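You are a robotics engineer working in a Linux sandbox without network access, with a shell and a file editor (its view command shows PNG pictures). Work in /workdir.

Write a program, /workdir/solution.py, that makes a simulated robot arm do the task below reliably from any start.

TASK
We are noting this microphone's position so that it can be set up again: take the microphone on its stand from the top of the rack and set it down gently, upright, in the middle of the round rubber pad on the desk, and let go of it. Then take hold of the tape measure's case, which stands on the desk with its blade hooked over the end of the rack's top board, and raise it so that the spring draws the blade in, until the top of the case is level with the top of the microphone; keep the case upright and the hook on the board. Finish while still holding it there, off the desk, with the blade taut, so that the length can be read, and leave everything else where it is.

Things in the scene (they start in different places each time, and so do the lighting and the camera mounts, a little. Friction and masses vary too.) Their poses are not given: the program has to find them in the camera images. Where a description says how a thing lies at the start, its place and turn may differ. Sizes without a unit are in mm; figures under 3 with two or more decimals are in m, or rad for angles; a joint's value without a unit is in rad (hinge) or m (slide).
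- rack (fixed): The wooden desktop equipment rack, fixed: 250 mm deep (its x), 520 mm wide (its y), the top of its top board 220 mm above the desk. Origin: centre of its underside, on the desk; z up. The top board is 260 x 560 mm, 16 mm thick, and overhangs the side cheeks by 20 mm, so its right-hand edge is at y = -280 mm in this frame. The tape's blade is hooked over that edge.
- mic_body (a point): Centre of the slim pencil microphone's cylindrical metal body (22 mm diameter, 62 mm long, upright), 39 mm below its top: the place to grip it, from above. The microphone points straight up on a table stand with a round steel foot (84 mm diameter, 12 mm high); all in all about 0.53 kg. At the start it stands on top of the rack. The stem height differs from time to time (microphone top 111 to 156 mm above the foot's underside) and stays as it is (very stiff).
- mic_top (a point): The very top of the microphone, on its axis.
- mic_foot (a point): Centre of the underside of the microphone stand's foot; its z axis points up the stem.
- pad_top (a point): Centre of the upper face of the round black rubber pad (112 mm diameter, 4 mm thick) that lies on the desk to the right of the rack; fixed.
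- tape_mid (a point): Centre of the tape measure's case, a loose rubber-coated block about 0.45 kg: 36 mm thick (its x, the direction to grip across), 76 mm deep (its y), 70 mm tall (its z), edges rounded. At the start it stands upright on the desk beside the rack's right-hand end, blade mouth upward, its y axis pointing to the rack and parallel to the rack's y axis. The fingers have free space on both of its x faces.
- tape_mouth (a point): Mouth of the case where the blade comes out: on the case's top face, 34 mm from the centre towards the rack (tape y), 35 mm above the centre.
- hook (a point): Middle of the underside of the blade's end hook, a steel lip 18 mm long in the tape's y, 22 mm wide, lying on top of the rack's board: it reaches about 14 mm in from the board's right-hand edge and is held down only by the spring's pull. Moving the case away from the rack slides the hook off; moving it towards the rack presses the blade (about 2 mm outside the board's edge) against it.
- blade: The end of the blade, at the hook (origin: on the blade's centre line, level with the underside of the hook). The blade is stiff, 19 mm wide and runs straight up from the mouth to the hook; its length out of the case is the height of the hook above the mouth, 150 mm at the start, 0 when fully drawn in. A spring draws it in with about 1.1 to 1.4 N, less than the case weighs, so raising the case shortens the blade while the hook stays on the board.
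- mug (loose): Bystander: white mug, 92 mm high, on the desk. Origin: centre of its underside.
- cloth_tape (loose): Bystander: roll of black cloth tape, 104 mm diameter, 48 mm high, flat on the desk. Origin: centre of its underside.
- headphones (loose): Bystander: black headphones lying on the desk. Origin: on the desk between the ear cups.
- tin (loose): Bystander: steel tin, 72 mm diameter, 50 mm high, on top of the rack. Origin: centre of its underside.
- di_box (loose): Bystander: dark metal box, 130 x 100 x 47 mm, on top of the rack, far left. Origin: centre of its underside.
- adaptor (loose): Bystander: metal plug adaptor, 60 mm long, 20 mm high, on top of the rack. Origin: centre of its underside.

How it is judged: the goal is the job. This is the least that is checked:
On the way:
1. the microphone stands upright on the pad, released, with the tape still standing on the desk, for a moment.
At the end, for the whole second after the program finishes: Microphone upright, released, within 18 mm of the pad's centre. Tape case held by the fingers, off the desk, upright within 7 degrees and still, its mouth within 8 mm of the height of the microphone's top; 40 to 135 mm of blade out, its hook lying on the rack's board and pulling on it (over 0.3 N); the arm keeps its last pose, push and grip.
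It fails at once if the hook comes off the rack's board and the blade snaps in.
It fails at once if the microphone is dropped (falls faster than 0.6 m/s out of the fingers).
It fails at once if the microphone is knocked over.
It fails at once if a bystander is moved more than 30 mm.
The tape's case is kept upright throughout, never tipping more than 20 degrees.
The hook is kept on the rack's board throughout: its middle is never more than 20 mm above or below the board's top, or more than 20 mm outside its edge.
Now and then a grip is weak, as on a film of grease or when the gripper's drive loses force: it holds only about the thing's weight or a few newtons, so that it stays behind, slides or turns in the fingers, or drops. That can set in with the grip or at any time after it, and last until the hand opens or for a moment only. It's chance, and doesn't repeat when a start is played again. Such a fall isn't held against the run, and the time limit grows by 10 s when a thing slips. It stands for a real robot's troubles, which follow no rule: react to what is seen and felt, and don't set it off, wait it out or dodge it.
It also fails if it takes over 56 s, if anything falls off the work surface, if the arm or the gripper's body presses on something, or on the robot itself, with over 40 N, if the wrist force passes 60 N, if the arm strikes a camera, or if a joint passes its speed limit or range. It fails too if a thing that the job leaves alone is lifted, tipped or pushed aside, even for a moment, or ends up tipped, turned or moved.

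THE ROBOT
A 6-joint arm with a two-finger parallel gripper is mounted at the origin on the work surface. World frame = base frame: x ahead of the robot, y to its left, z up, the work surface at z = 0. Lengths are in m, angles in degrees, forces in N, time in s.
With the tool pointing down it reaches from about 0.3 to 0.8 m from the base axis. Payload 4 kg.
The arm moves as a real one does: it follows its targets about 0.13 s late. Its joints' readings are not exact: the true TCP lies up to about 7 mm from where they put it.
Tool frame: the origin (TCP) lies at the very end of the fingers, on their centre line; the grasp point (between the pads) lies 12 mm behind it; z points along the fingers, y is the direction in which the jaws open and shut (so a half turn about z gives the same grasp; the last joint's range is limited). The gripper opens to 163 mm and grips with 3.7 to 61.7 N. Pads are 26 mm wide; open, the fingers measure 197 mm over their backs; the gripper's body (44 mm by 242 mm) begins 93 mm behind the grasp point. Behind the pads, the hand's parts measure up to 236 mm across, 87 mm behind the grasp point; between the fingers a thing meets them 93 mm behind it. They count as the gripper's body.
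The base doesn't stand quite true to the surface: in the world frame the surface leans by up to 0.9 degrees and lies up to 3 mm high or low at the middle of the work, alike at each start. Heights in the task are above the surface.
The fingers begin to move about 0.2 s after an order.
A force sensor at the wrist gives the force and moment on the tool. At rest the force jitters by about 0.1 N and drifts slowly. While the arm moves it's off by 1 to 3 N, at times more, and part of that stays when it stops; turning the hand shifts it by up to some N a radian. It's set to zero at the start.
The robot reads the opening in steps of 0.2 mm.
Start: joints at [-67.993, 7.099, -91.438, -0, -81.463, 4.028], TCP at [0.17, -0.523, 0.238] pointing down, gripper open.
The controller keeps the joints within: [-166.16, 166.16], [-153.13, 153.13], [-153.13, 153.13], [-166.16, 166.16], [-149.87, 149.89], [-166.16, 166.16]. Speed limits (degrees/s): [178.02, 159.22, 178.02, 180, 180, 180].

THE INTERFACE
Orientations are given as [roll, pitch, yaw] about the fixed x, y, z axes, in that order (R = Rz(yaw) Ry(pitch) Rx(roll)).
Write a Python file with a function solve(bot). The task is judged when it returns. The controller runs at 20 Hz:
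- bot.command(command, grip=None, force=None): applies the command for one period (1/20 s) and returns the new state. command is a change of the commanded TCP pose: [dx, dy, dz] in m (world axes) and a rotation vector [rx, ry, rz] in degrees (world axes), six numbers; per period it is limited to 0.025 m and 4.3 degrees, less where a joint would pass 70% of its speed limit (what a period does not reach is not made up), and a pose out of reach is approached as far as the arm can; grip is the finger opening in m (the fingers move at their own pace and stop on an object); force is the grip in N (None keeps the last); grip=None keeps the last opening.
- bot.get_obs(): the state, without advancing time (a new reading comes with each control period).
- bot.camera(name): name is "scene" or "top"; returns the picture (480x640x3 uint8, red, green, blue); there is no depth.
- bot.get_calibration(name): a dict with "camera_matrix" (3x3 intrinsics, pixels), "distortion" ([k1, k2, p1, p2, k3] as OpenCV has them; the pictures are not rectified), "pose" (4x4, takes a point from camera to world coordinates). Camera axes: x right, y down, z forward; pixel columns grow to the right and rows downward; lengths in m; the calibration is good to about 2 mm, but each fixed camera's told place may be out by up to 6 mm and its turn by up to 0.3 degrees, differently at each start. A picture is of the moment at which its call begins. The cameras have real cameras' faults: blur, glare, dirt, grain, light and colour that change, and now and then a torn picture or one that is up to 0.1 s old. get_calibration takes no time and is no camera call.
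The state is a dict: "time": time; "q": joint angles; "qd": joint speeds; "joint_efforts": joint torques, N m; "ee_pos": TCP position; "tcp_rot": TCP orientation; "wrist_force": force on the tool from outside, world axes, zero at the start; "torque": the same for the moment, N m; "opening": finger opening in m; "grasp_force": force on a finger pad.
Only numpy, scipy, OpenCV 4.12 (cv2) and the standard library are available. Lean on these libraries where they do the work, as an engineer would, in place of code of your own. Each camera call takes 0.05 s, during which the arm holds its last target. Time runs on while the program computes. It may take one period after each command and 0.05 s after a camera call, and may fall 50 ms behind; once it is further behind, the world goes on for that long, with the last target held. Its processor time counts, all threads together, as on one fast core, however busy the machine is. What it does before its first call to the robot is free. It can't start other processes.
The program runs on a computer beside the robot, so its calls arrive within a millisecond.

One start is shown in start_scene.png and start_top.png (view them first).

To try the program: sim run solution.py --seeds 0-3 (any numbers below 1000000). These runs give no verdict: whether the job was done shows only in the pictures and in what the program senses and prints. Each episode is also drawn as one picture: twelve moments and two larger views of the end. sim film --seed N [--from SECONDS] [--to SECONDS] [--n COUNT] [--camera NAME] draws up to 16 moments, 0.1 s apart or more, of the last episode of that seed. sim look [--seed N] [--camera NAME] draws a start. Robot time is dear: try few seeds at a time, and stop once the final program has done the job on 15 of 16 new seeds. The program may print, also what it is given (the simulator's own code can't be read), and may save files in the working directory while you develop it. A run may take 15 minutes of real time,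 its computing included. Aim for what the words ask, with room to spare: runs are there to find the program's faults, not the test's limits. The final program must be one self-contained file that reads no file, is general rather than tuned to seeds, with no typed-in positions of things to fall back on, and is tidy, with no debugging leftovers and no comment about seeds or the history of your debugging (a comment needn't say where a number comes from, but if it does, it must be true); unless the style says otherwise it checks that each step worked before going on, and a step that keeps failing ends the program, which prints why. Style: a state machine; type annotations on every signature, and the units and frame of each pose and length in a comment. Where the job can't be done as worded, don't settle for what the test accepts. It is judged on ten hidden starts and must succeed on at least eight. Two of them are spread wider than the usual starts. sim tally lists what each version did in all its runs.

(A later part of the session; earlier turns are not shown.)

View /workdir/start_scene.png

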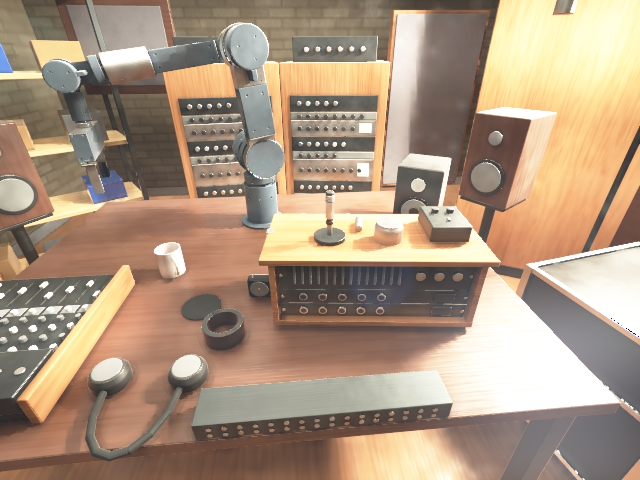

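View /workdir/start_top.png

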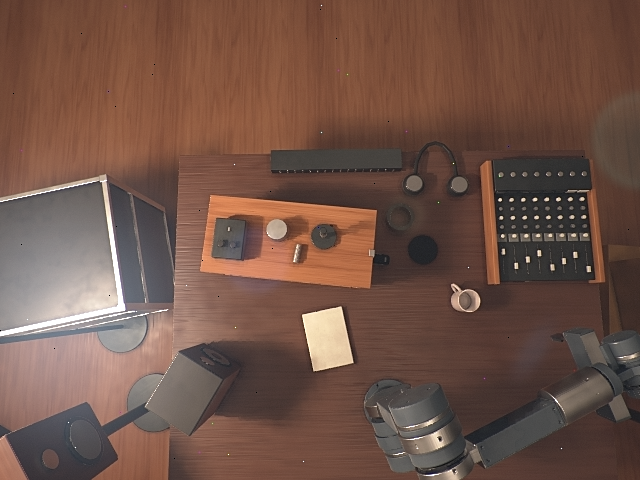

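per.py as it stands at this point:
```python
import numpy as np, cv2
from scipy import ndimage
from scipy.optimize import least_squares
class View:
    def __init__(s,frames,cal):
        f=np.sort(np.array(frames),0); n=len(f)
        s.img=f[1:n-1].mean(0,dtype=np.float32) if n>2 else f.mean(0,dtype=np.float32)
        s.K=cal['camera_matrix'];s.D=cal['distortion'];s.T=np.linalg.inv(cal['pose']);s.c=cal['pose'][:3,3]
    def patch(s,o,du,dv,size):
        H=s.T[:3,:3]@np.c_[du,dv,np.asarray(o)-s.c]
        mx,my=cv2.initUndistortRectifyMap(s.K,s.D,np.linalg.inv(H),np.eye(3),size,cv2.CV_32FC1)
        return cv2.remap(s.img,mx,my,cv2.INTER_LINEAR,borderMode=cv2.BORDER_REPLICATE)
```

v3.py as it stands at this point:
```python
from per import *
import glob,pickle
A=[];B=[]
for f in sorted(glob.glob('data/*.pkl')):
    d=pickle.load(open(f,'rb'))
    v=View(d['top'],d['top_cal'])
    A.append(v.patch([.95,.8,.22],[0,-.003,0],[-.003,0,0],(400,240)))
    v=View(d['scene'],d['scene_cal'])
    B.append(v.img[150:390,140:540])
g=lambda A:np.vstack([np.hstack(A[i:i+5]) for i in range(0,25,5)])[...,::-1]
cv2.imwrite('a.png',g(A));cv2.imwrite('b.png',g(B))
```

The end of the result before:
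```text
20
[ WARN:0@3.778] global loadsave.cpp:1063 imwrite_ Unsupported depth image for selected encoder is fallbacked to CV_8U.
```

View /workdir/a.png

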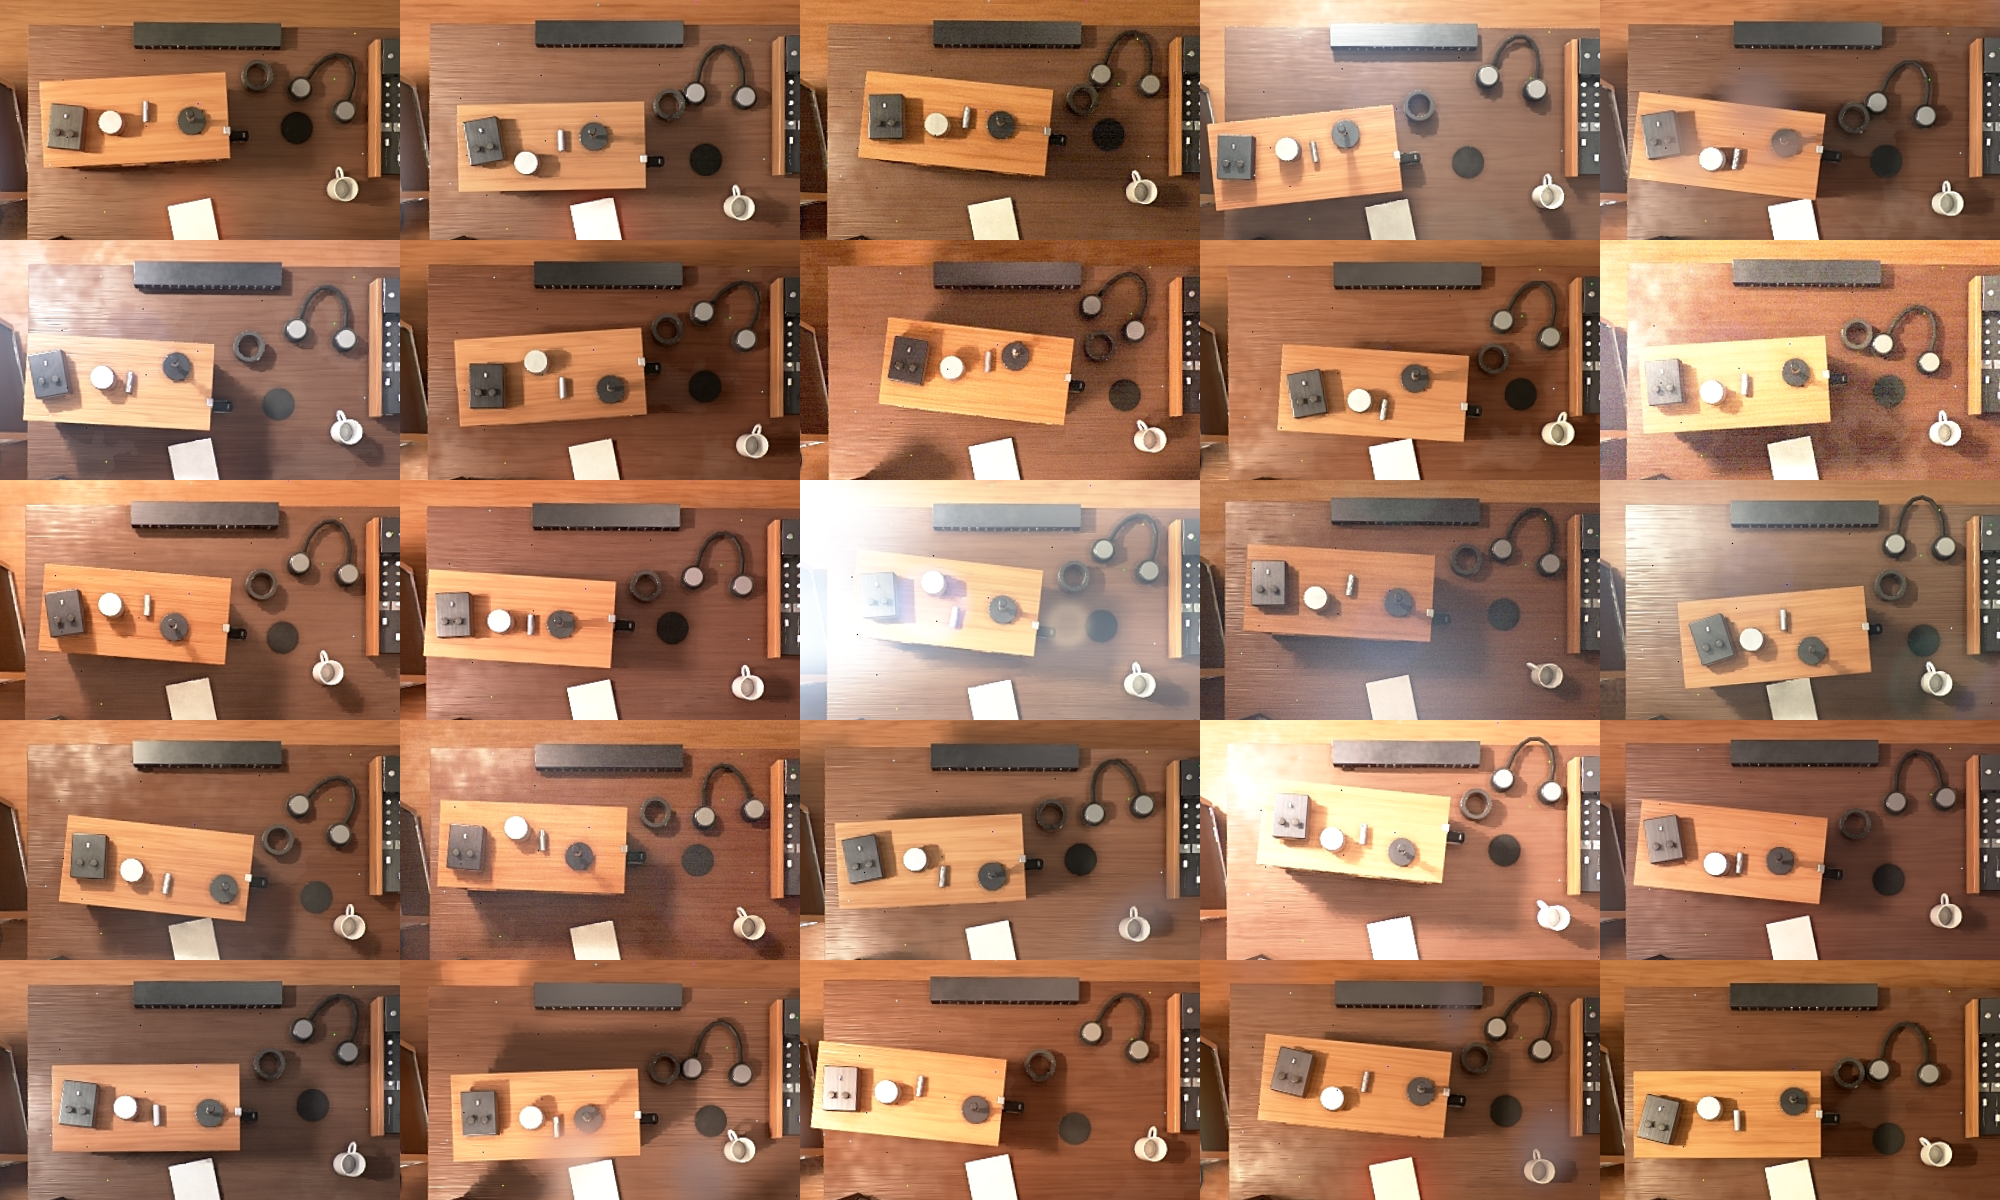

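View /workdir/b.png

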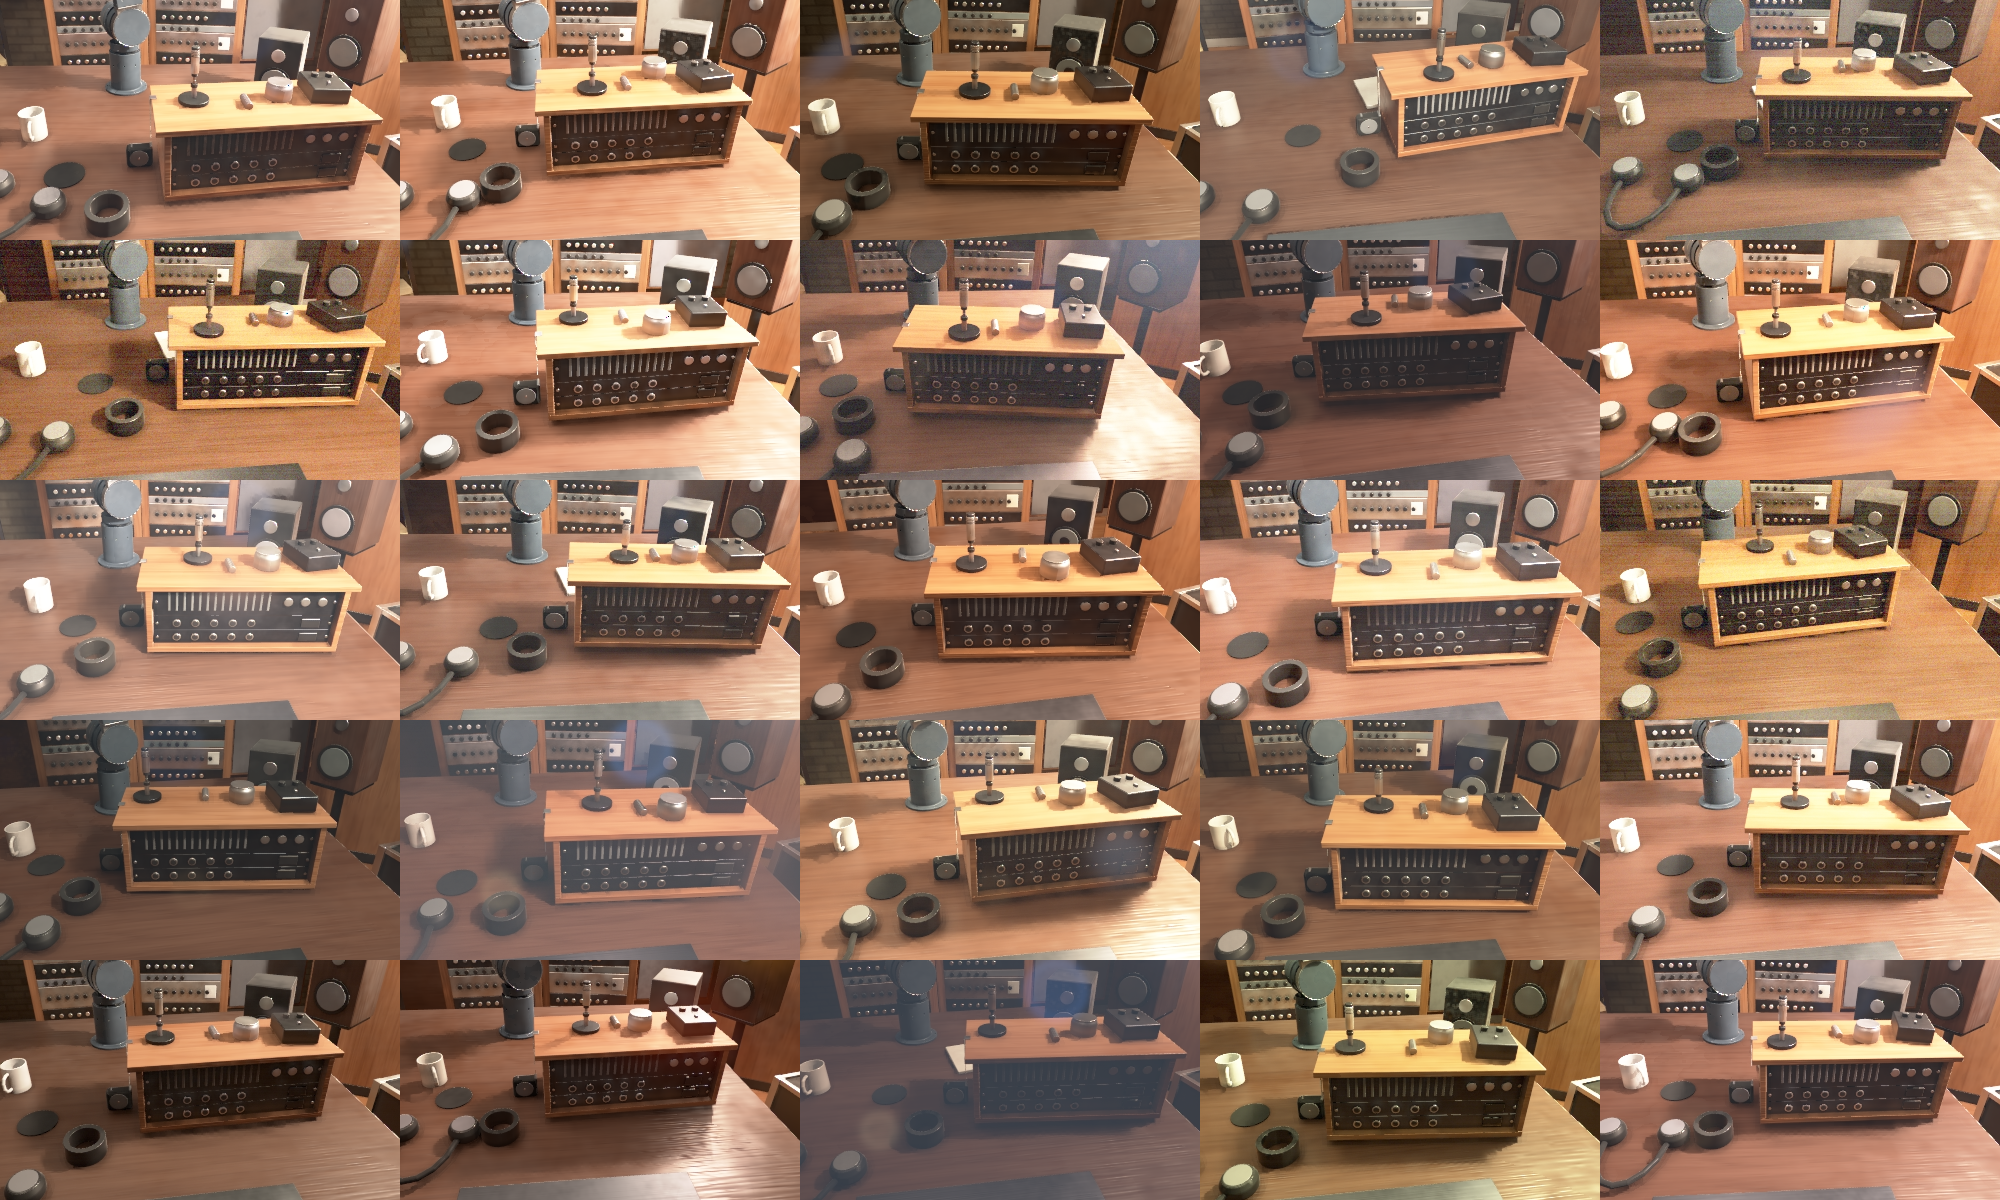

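```bash
cd /workdir; cat > per.py <<'E'
from dataclasses import dataclass
from typing import Any, Callable
import cv2
import numpy as np
from scipy import ndimage, optimize

Array = np.ndarray
UP = np.array([0.0, 0.0, 1.0])

BOARD_HALF = np.array([0.130, 0.280])
BOARD_TOP = 0.220
FOOT_RADIUS, FOOT_HEIGHT = 0.042, 0.012
PAD_RADIUS, PAD_HEIGHT = 0.056, 0.004
CASE_SIZE = np.array([0.036, 0.076, 0.070])
CASE_OUT = 0.036

class StepFailed(Exception): pass

def turn(yaw: float) -> Array:
    c, s = np.cos(np.radians(yaw)), np.sin(np.radians(yaw))
    return np.array([[c, -s, 0], [s, c, 0], [0, 0, 1.0]])

class View:
    def __init__(self, frames, calibration):
        stack = np.sort(np.array(frames), axis=0)
        self.rgb = stack[1:-1].mean(axis=0, dtype=np.float32)
        self.warmth = self.rgb[..., 0] - 0.6 * self.rgb[..., 2]
        self.matrix = calibration["camera_matrix"]
        self.distortion = calibration["distortion"]
        self.rotation = calibration["pose"][:3, :3].T
        self.eye = calibration["pose"][:3, 3].copy()

    def patch(self, image, centre, across, down, half):
        corner = centre - half[0] * across - half[1] * down
        to_camera = self.rotation @ np.column_stack([across, down, corner - self.eye])
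        maps = cv2.initUndistortRectifyMap(self.matrix, self.distortion, np.linalg.inv(to_camera), np.eye(3),
                                           (2 * half[0] + 1, 2 * half[1] + 1), cv2.CV_32FC1)
        return cv2.remap(image, *maps, cv2.INTER_LINEAR, borderMode=cv2.BORDER_REPLICATE)

    def pixels(self, points):
        local = (points.reshape(-1, 3) - self.eye) @ self.rotation.T
        return cv2.projectPoints(local, np.zeros(3), np.zeros(3), self.matrix, self.distortion)[0][:, 0]

    def sample(self, image, points):
        return ndimage.map_coordinates(image, self.pixels(points).T[::-1], order=1, mode="nearest").reshape(points.shape[:-1])

    def contrast(self, points, outward, reach=0.004):
        inner, outer = self.sample(self.warmth, np.array([points - reach * outward, points + reach * outward]))
        step = outer - inner
        return step

def soft(step, knee=15.0):
    return float(np.mean(np.arcsinh(step / knee)))

def circle(radius):
    a = np.linspace(0, 2 * np.pi, 72, endpoint=False)
    n = np.column_stack([np.cos(a), np.sin(a), 0 * a])
    return radius * n, n

def rectangle(half, count=40):
    t = np.linspace(-0.95, 0.95, count)
    pts, nrm = [], []
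    for axis in (0, 1):
        for sign in (-1, 1):
            p = np.zeros((count, 3)); n = np.zeros((count, 3))
            p[:, axis], p[:, 1 - axis], n[:, axis] = sign * half[axis], t * half[1 - axis], sign
            pts.append(p); nrm.append(n)
    return np.vstack(pts), np.vstack(nrm)

def edge_directions(view, centre, axes, half, cell):
    cells = (int(half[0] / cell), int(half[1] / cell))
    p = cv2.GaussianBlur(view.patch(view.warmth, centre, cell * axes[:, 0], cell * axes[:, 1], cells), (0, 0), 1.0)
    g = np.dstack([cv2.Sobel(p, cv2.CV_32F, 1, 0), cv2.Sobel(p, cv2.CV_32F, 0, 1)]) / 8
    return g / (np.linalg.norm(g, axis=2, keepdims=True) + 1.0)

def vote(edges, points, normals, cell):
    idx = np.rint(points[:, :2] / cell).astype(int)
    r = np.abs(idx).max(axis=0)
    kernel = np.zeros((2 * r[1] + 1, 2 * r[0] + 1, 2), np.float32)
    np.add.at(kernel, (idx[:, 1] + r[1], idx[:, 0] + r[0]), normals[:, :2] / len(points))
    return cv2.matchTemplate(cv2.copyMakeBorder(edges, r[1], r[1], r[0], r[0], cv2.BORDER_CONSTANT), kernel, cv2.TM_CCORR)

def peak(votes, cell):
    _, best, _, where = cv2.minMaxLoc(votes)
    return best, np.append((np.array(where) - np.array(votes.shape[::-1]) // 2) * cell, 0.0)

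def climb(score, steps):
    n = len(steps)
    r = optimize.minimize(lambda x: -score(x * steps), np.zeros(n), method="Nelder-Mead",
                          options={"initial_simplex": np.vstack([np.zeros(n), np.eye(n)]), "xatol": 0.05, "fatol": 1e-2})
    return r.x * steps

def find_board(top):
    middle, cell = np.array([0.55, 0.15, BOARD_TOP]), 0.005
    edges = edge_directions(top, middle, np.eye(3), (0.4, 0.7), cell)
    points, normals = rectangle(BOARD_HALF)
    found = [(*peak(vote(edges, points @ turn(yaw).T, -normals @ turn(yaw).T, cell), cell), yaw) for yaw in np.arange(-30, 30.1, 1.5)]
    quality, shift, yaw = max(found, key=lambda f: f[0])
    def score(v):
        axes = turn(yaw + v[2])
        return -soft(top.contrast(middle + shift + [v[0], v[1], 0] + (1 + v[3]) * points @ axes.T, normals @ axes.T))
    v = climb(score, np.array([0.003, 0.003, 0.7, 0.005]))
    axes = turn(yaw + v[2])
    centre = middle + shift + [v[0], v[1], 0] - v[3] * BOARD_HALF[1] * axes[:, 1]
    return centre, yaw + v[2], quality, v[3]

def refine_disc(view, centre, radius):
    points, normals = circle(radius)
    v = climb(lambda v: soft(view.contrast(centre + [v[0], v[1], 0] + points, normals)), np.array([0.003, 0.003]))
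    return centre + [v[0], v[1], 0]

def find_disc(top, middle, axes, half, radius):
    cell = 0.003
    edges = edge_directions(top, middle, axes, half + radius, cell)
    points, normals = circle(radius)
    votes = vote(edges, points, normals, cell)
    for f in (0.55, 0.7):
        votes -= 0.5*np.abs(vote(edges, points*f, normals, cell))
    quality, shift = peak(votes, cell)
    c = middle + axes @ shift
    v2=votes.copy(); w=cv2.minMaxLoc(votes)[3]; cv2.circle(v2,w,8,0,-1)
    return refine_disc(top, c, radius), quality, v2.max()

def find_case(top, board, axes):
    """along the edge"""
    edge = board - BOARD_HALF[1] * axes[:, 1]
    ex, ey = axes[:, 0], axes[:, 1]
    along = np.arange(-0.125, 0.125, 0.001)
    hook = np.zeros(len(along)); case = np.zeros(len(along))
    tint = top.rgb[..., 0] - top.rgb[..., 2]
    for side in (-1, 1):
        p = edge + (along[:, None, None] + side * 0.011) * ex + np.linspace(0.002, 0.011, 4)[:, None] * ey
        hook += np.arcsinh((top.sample(tint, p + 0.004 * side * ex) - top.sample(tint, p - 0.004 * side * ex)) / 15).mean(axis=1)
        seen = side * (top.eye - edge) @ ex > side * along + CASE_SIZE[0]/2
        height = np.where(seen, 0.006, CASE_SIZE[2] - 0.004) - BOARD_TOP
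        p = edge + (along[:, None, None] + side * CASE_SIZE[0] / 2) * ex - np.linspace(0.035, 0.065, 8)[:, None] * ey + height[:, None, None] * UP
        case += np.arcsinh(top.contrast(p, side * ex) / 15).mean(axis=1)
    i = np.argmax(hook + case)
    return edge + along[i] * ex - CASE_OUT * ey - BOARD_TOP * UP, along[i], along[hook.argmax()], along[case.argmax()], hook[i], case[i]
E
cat > v4.py <<'E'
from per import *
import glob,pickle,time
np.set_printoptions(precision=3,suppress=True,linewidth=200)
A=[];B=[];C=[]
for f in sorted(glob.glob('data/*.pkl')):
    d=pickle.load(open(f,'rb'));t=time.process_time()
    v=View(d['top'],d['top_cal']); s=View(d['scene'],d['scene_cal'])
    b,yaw,q,sc=find_board(v);ax=turn(yaw)
    m,qm,qm2=find_disc(v,b+.010*UP,ax,BOARD_HALF-.03,FOOT_RADIUS)
    p,qp,qp2=find_disc(v,b-.216*UP-.55*ax[:,1],ax,np.array([.22,.18]),PAD_RADIUS)
    c,*r=find_case(v,b,ax)
    ms=refine_disc(s,m-.004*UP,FOOT_RADIUS+.002);ps=refine_disc(s,p,PAD_RADIUS)
    print(b[:2],'%.1f %.2f %.3f'%(yaw,q,sc),'mic',(ax.T@(m-b))[:2],'%.2f %.2f'%(qm,qm2),'pad',(ax.T@(p-b))[:2],'%.2f %.2f'%(qp,qp2),np.array(r),(ms-m)[:2],(ps-p)[:2],'%.2f'%(time.process_time()-t))
    im=cv2.resize(v.rgb,None,fx=3,fy=3)
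    for P in (b+rectangle(BOARD_HALF)[0]@ax.T,m+circle(.042)[0][::3],p+circle(.056)[0][::3],c+.07*UP+rectangle(CASE_SIZE/2,4)[0]@ax.T):
        for u in v.pixels(P): cv2.circle(im,tuple(np.rint(u*3+1).astype(int)),1,(0,255,0),-1)
    u=(v.pixels(c)[0]*3).astype(int);A.append(im[u[1]-130:u[1]+110,u[0]-190:u[0]+210])
    w=np.cross(UP,s.eye-ms);w/=np.linalg.norm(w)
    B.append(s.patch(s.rgb,np.r_[ms[:2],.22+.085],w*.0004,-UP*.0004,(75,250)))
g=lambda A,n:np.vstack([np.hstack(A[i:i+n]) for i in range(0,len(A)-n+1,n)])[...,::-1].astype(np.uint8)
cv2.imwrite('a.png',g(A,5));cv2.imwrite('b.png',g(B+B[:1],13))
E
python3 v4.py
```

View /workdir/a.png

View /workdir/b.png

```text
[0.591 0.397] 3.0 0.94 -0.001 mic [-0.014 -0.171] 0.62 0.57 pad [-0.023 -0.525] 0.86 0.57 [-0.046 -0.046 -0.04   3.689  1.477] [-0.011  0.001] [-0.001 -0.004] 0.59
[0.512 0.345] 1.1 0.94 0.004 mic [ 0.026 -0.127] 0.75 0.53 pad [-0.037 -0.503] 0.83 0.60 [-0.042 -0.041 -0.042  3.751  3.045] [0.001 0.006] [0.009 0.008] 0.60
[0.581 0.332] -5.9 0.95 0.007 mic [ 0.008 -0.133] 0.76 0.59 pad [ 0.047 -0.499] 0.85 0.58 [0.005 0.005 0.004 3.742 1.967] [-0.012  0.001] [-0.001  0.003] 0.59
[0.478 0.486] 6.1 0.95 0.004 mic [0.026 0.045] 0.77 0.57 pad [-0.054 -0.517] 0.81 0.67 [-0.022 -0.021 -0.026  4.317  1.455] [ 0.004 -0.007] [ 0.017 -0.008] 0.57
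[0.513 0.417] -7.0 0.95 0.006 mic [ 0.029 -0.17 ] 0.73 0.48 pad [ 0.033 -0.51 ] 0.73 0.64 [0.025 0.023 0.026 3.662 1.792] [-0.014  0.001] [0.001 0.   ] 0.56
[0.525 0.444] -3.1 0.89 0.005 mic [0.011 0.049] 0.74 0.69 pad [-0.025 -0.512] 0.77 0.62 [-0.045 -0.046 -0.04   3.653  1.807] [-0.022 -0.002] [ 0.004 -0.005] 0.61
[0.54  0.348] 3.8 0.95 0.006 mic [0.045 0.039] 0.68 0.61 pad [-0.039 -0.506] 0.83 0.59 [0.029 0.029 0.029 3.562 2.31 ] [-0.001 -0.006] [0.015 0.005] 0.57
[0.557 0.271] -6.8 0.93 0.004 mic [ 0.058 -0.111] 0.73 0.54 pad [ 0.008 -0.502] 0.86 0.58 [0.014 0.014 0.019 4.473 1.639] [-0.009 -0.001] [0.006 0.   ] 0.62
[0.492 0.281] -3.6 0.94 0.001 mic [-0.026  0.035] 0.74 0.69 pad [ 0.049 -0.491] 0.84 0.58 [-0.021 -0.023 -0.019  3.648  2.254] [-0.017  0.004] [-0.001  0.005] 0.59
[ 0.683 -0.011] 1.1 0.50 0.004 mic [-0.016  0.03 ] 0.48 0.44 pad [-0.032 -0.717] 0.50 0.50 [0.101 0.001 0.099 0.453 0.576] [0.008 0.017] [ 0.    -0.002] 0.65
[0.548 0.395] -4.4 0.93 0.005 mic [0.016 0.07 ] 0.62 0.59 pad [-0.016 -0.481] 0.87 0.76 [-0.018 -0.019 -0.017  3.882  2.229] [-0.    -0.013] [ 0.014 -0.005] 0.61
[0.535 0.44 ] -3.6 0.95 0.008 mic [-0.012  0.061] 0.63 0.59 pad [ 0.025 -0.484] 0.83 0.64 [0.019 0.019 0.019 3.974 1.886] [-0.013 -0.01 ] [0.011 0.001] 0.61
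[0.582 0.364] -6.3 0.73 0.009 mic [-0.003 -0.173] 0.65 0.49 pad [ 0.009 -0.511] 0.66 0.66 [-0.036 -0.036 -0.035  3.574  1.126] [ 0.005 -0.004] [ 0.012 -0.006] 0.50
[0.612 0.382] -3.4 0.93 0.007 mic [-0.02  -0.178] 0.55 0.54 pad [-0.008 -0.538] 0.85 0.70 [-0.041 -0.043 -0.041  1.308  1.21 ] [-0.01  -0.003] [-0.005 -0.003] 0.59
[0.48  0.277] 5.1 0.95 0.003 mic [-0.052 -0.107] 0.66 0.55 pad [-0.043 -0.501] 0.85 0.59 [0.008 0.008 0.008 3.514 1.84 ] [-0.003 -0.002] [0.008 0.002] 0.52
[0.506 0.33 ] -6.2 0.95 0.005 mic [-0.018  0.069] 0.76 0.61 pad [-0.025 -0.531] 0.87 0.67 [0.002 0.001 0.002 4.003 2.118] [-0.003 -0.008] [0.012 0.007] 0.56
[0.57  0.403] -2.2 0.94 0.004 mic [-0.025 -0.141] 0.63 0.59 pad [ 0.009 -0.536] 0.88 0.67 [0.011 0.007 0.013 2.798 1.64 ] [0.014 0.008] [0.022 0.014] 0.67
[0.527 0.409] 2.6 0.94 0.003 mic [0.005 0.04 ] 0.82 0.63 pad [ 0.008 -0.488] 0.80 0.70 [-0.004 -0.005 -0.004  3.447  2.402] [-0.001  0.002] [ 0.017 -0.003] 0.55
[0.312 0.449] -0.6 0.41 -0.014 mic [-0.103  0.15 ] 0.36 0.33 pad [ 0.058 -0.766] 0.42 0.34 [-0.123 -0.123  0.04   2.165  0.483] [ 0.035 -0.018] [0.01  0.008] 0.58
[0.556 0.409] -5.8 0.95 0.002 mic [-0.043  0.034] 0.68 0.62 pad [-0.019 -0.515] 0.86 0.57 [-0.022 -0.022 -0.022  3.753  2.033] [0.005 0.006] [-0.005 -0.005] 0.60
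[0.508 0.361] 0.3 0.95 0.006 mic [-0.019 -0.19 ] 0.67 0.52 pad [ 0.028 -0.548] 0.87 0.64 [-0.014 -0.013 -0.016  3.738  1.346] [0.002 0.007] [0.007 0.01 ] 0.60
[0.486 0.363] 1.8 0.94 0.004 mic [-0.016 -0.127] 0.67 0.52 pad [-0.018 -0.539] 0.82 0.64 [-0.007 -0.008 -0.007  4.94   2.953] [-0.009  0.006] [0.006 0.005] 0.54
[0.552 0.472] -6.0 0.87 0.011 mic [-0.029 -0.204] 0.64 0.44 pad [-0.042 -0.535] 0.87 0.58 [0.009 0.007 0.011 3.846 1.862] [-0.015 -0.006] [-0.003 -0.007] 0.53
[0.572 0.336] -5.6 0.95 0.003 mic [ 0.003 -0.199] 0.70 0.53 pad [-0.005 -0.498] 0.86 0.68 [0.013 0.011 0.016 3.117 1.999] [-0.002  0.004] [0.008 0.005] 0.59
[0.488 0.418] 0.1 0.95 0.003 mic [0.017 0.047] 0.80 0.62 pad [-0.065 -0.523] 0.84 0.63 [-0.001  0.002 -0.005  3.511  1.113] [ 0.001 -0.011] [ 0.016 -0.003] 0.60
```

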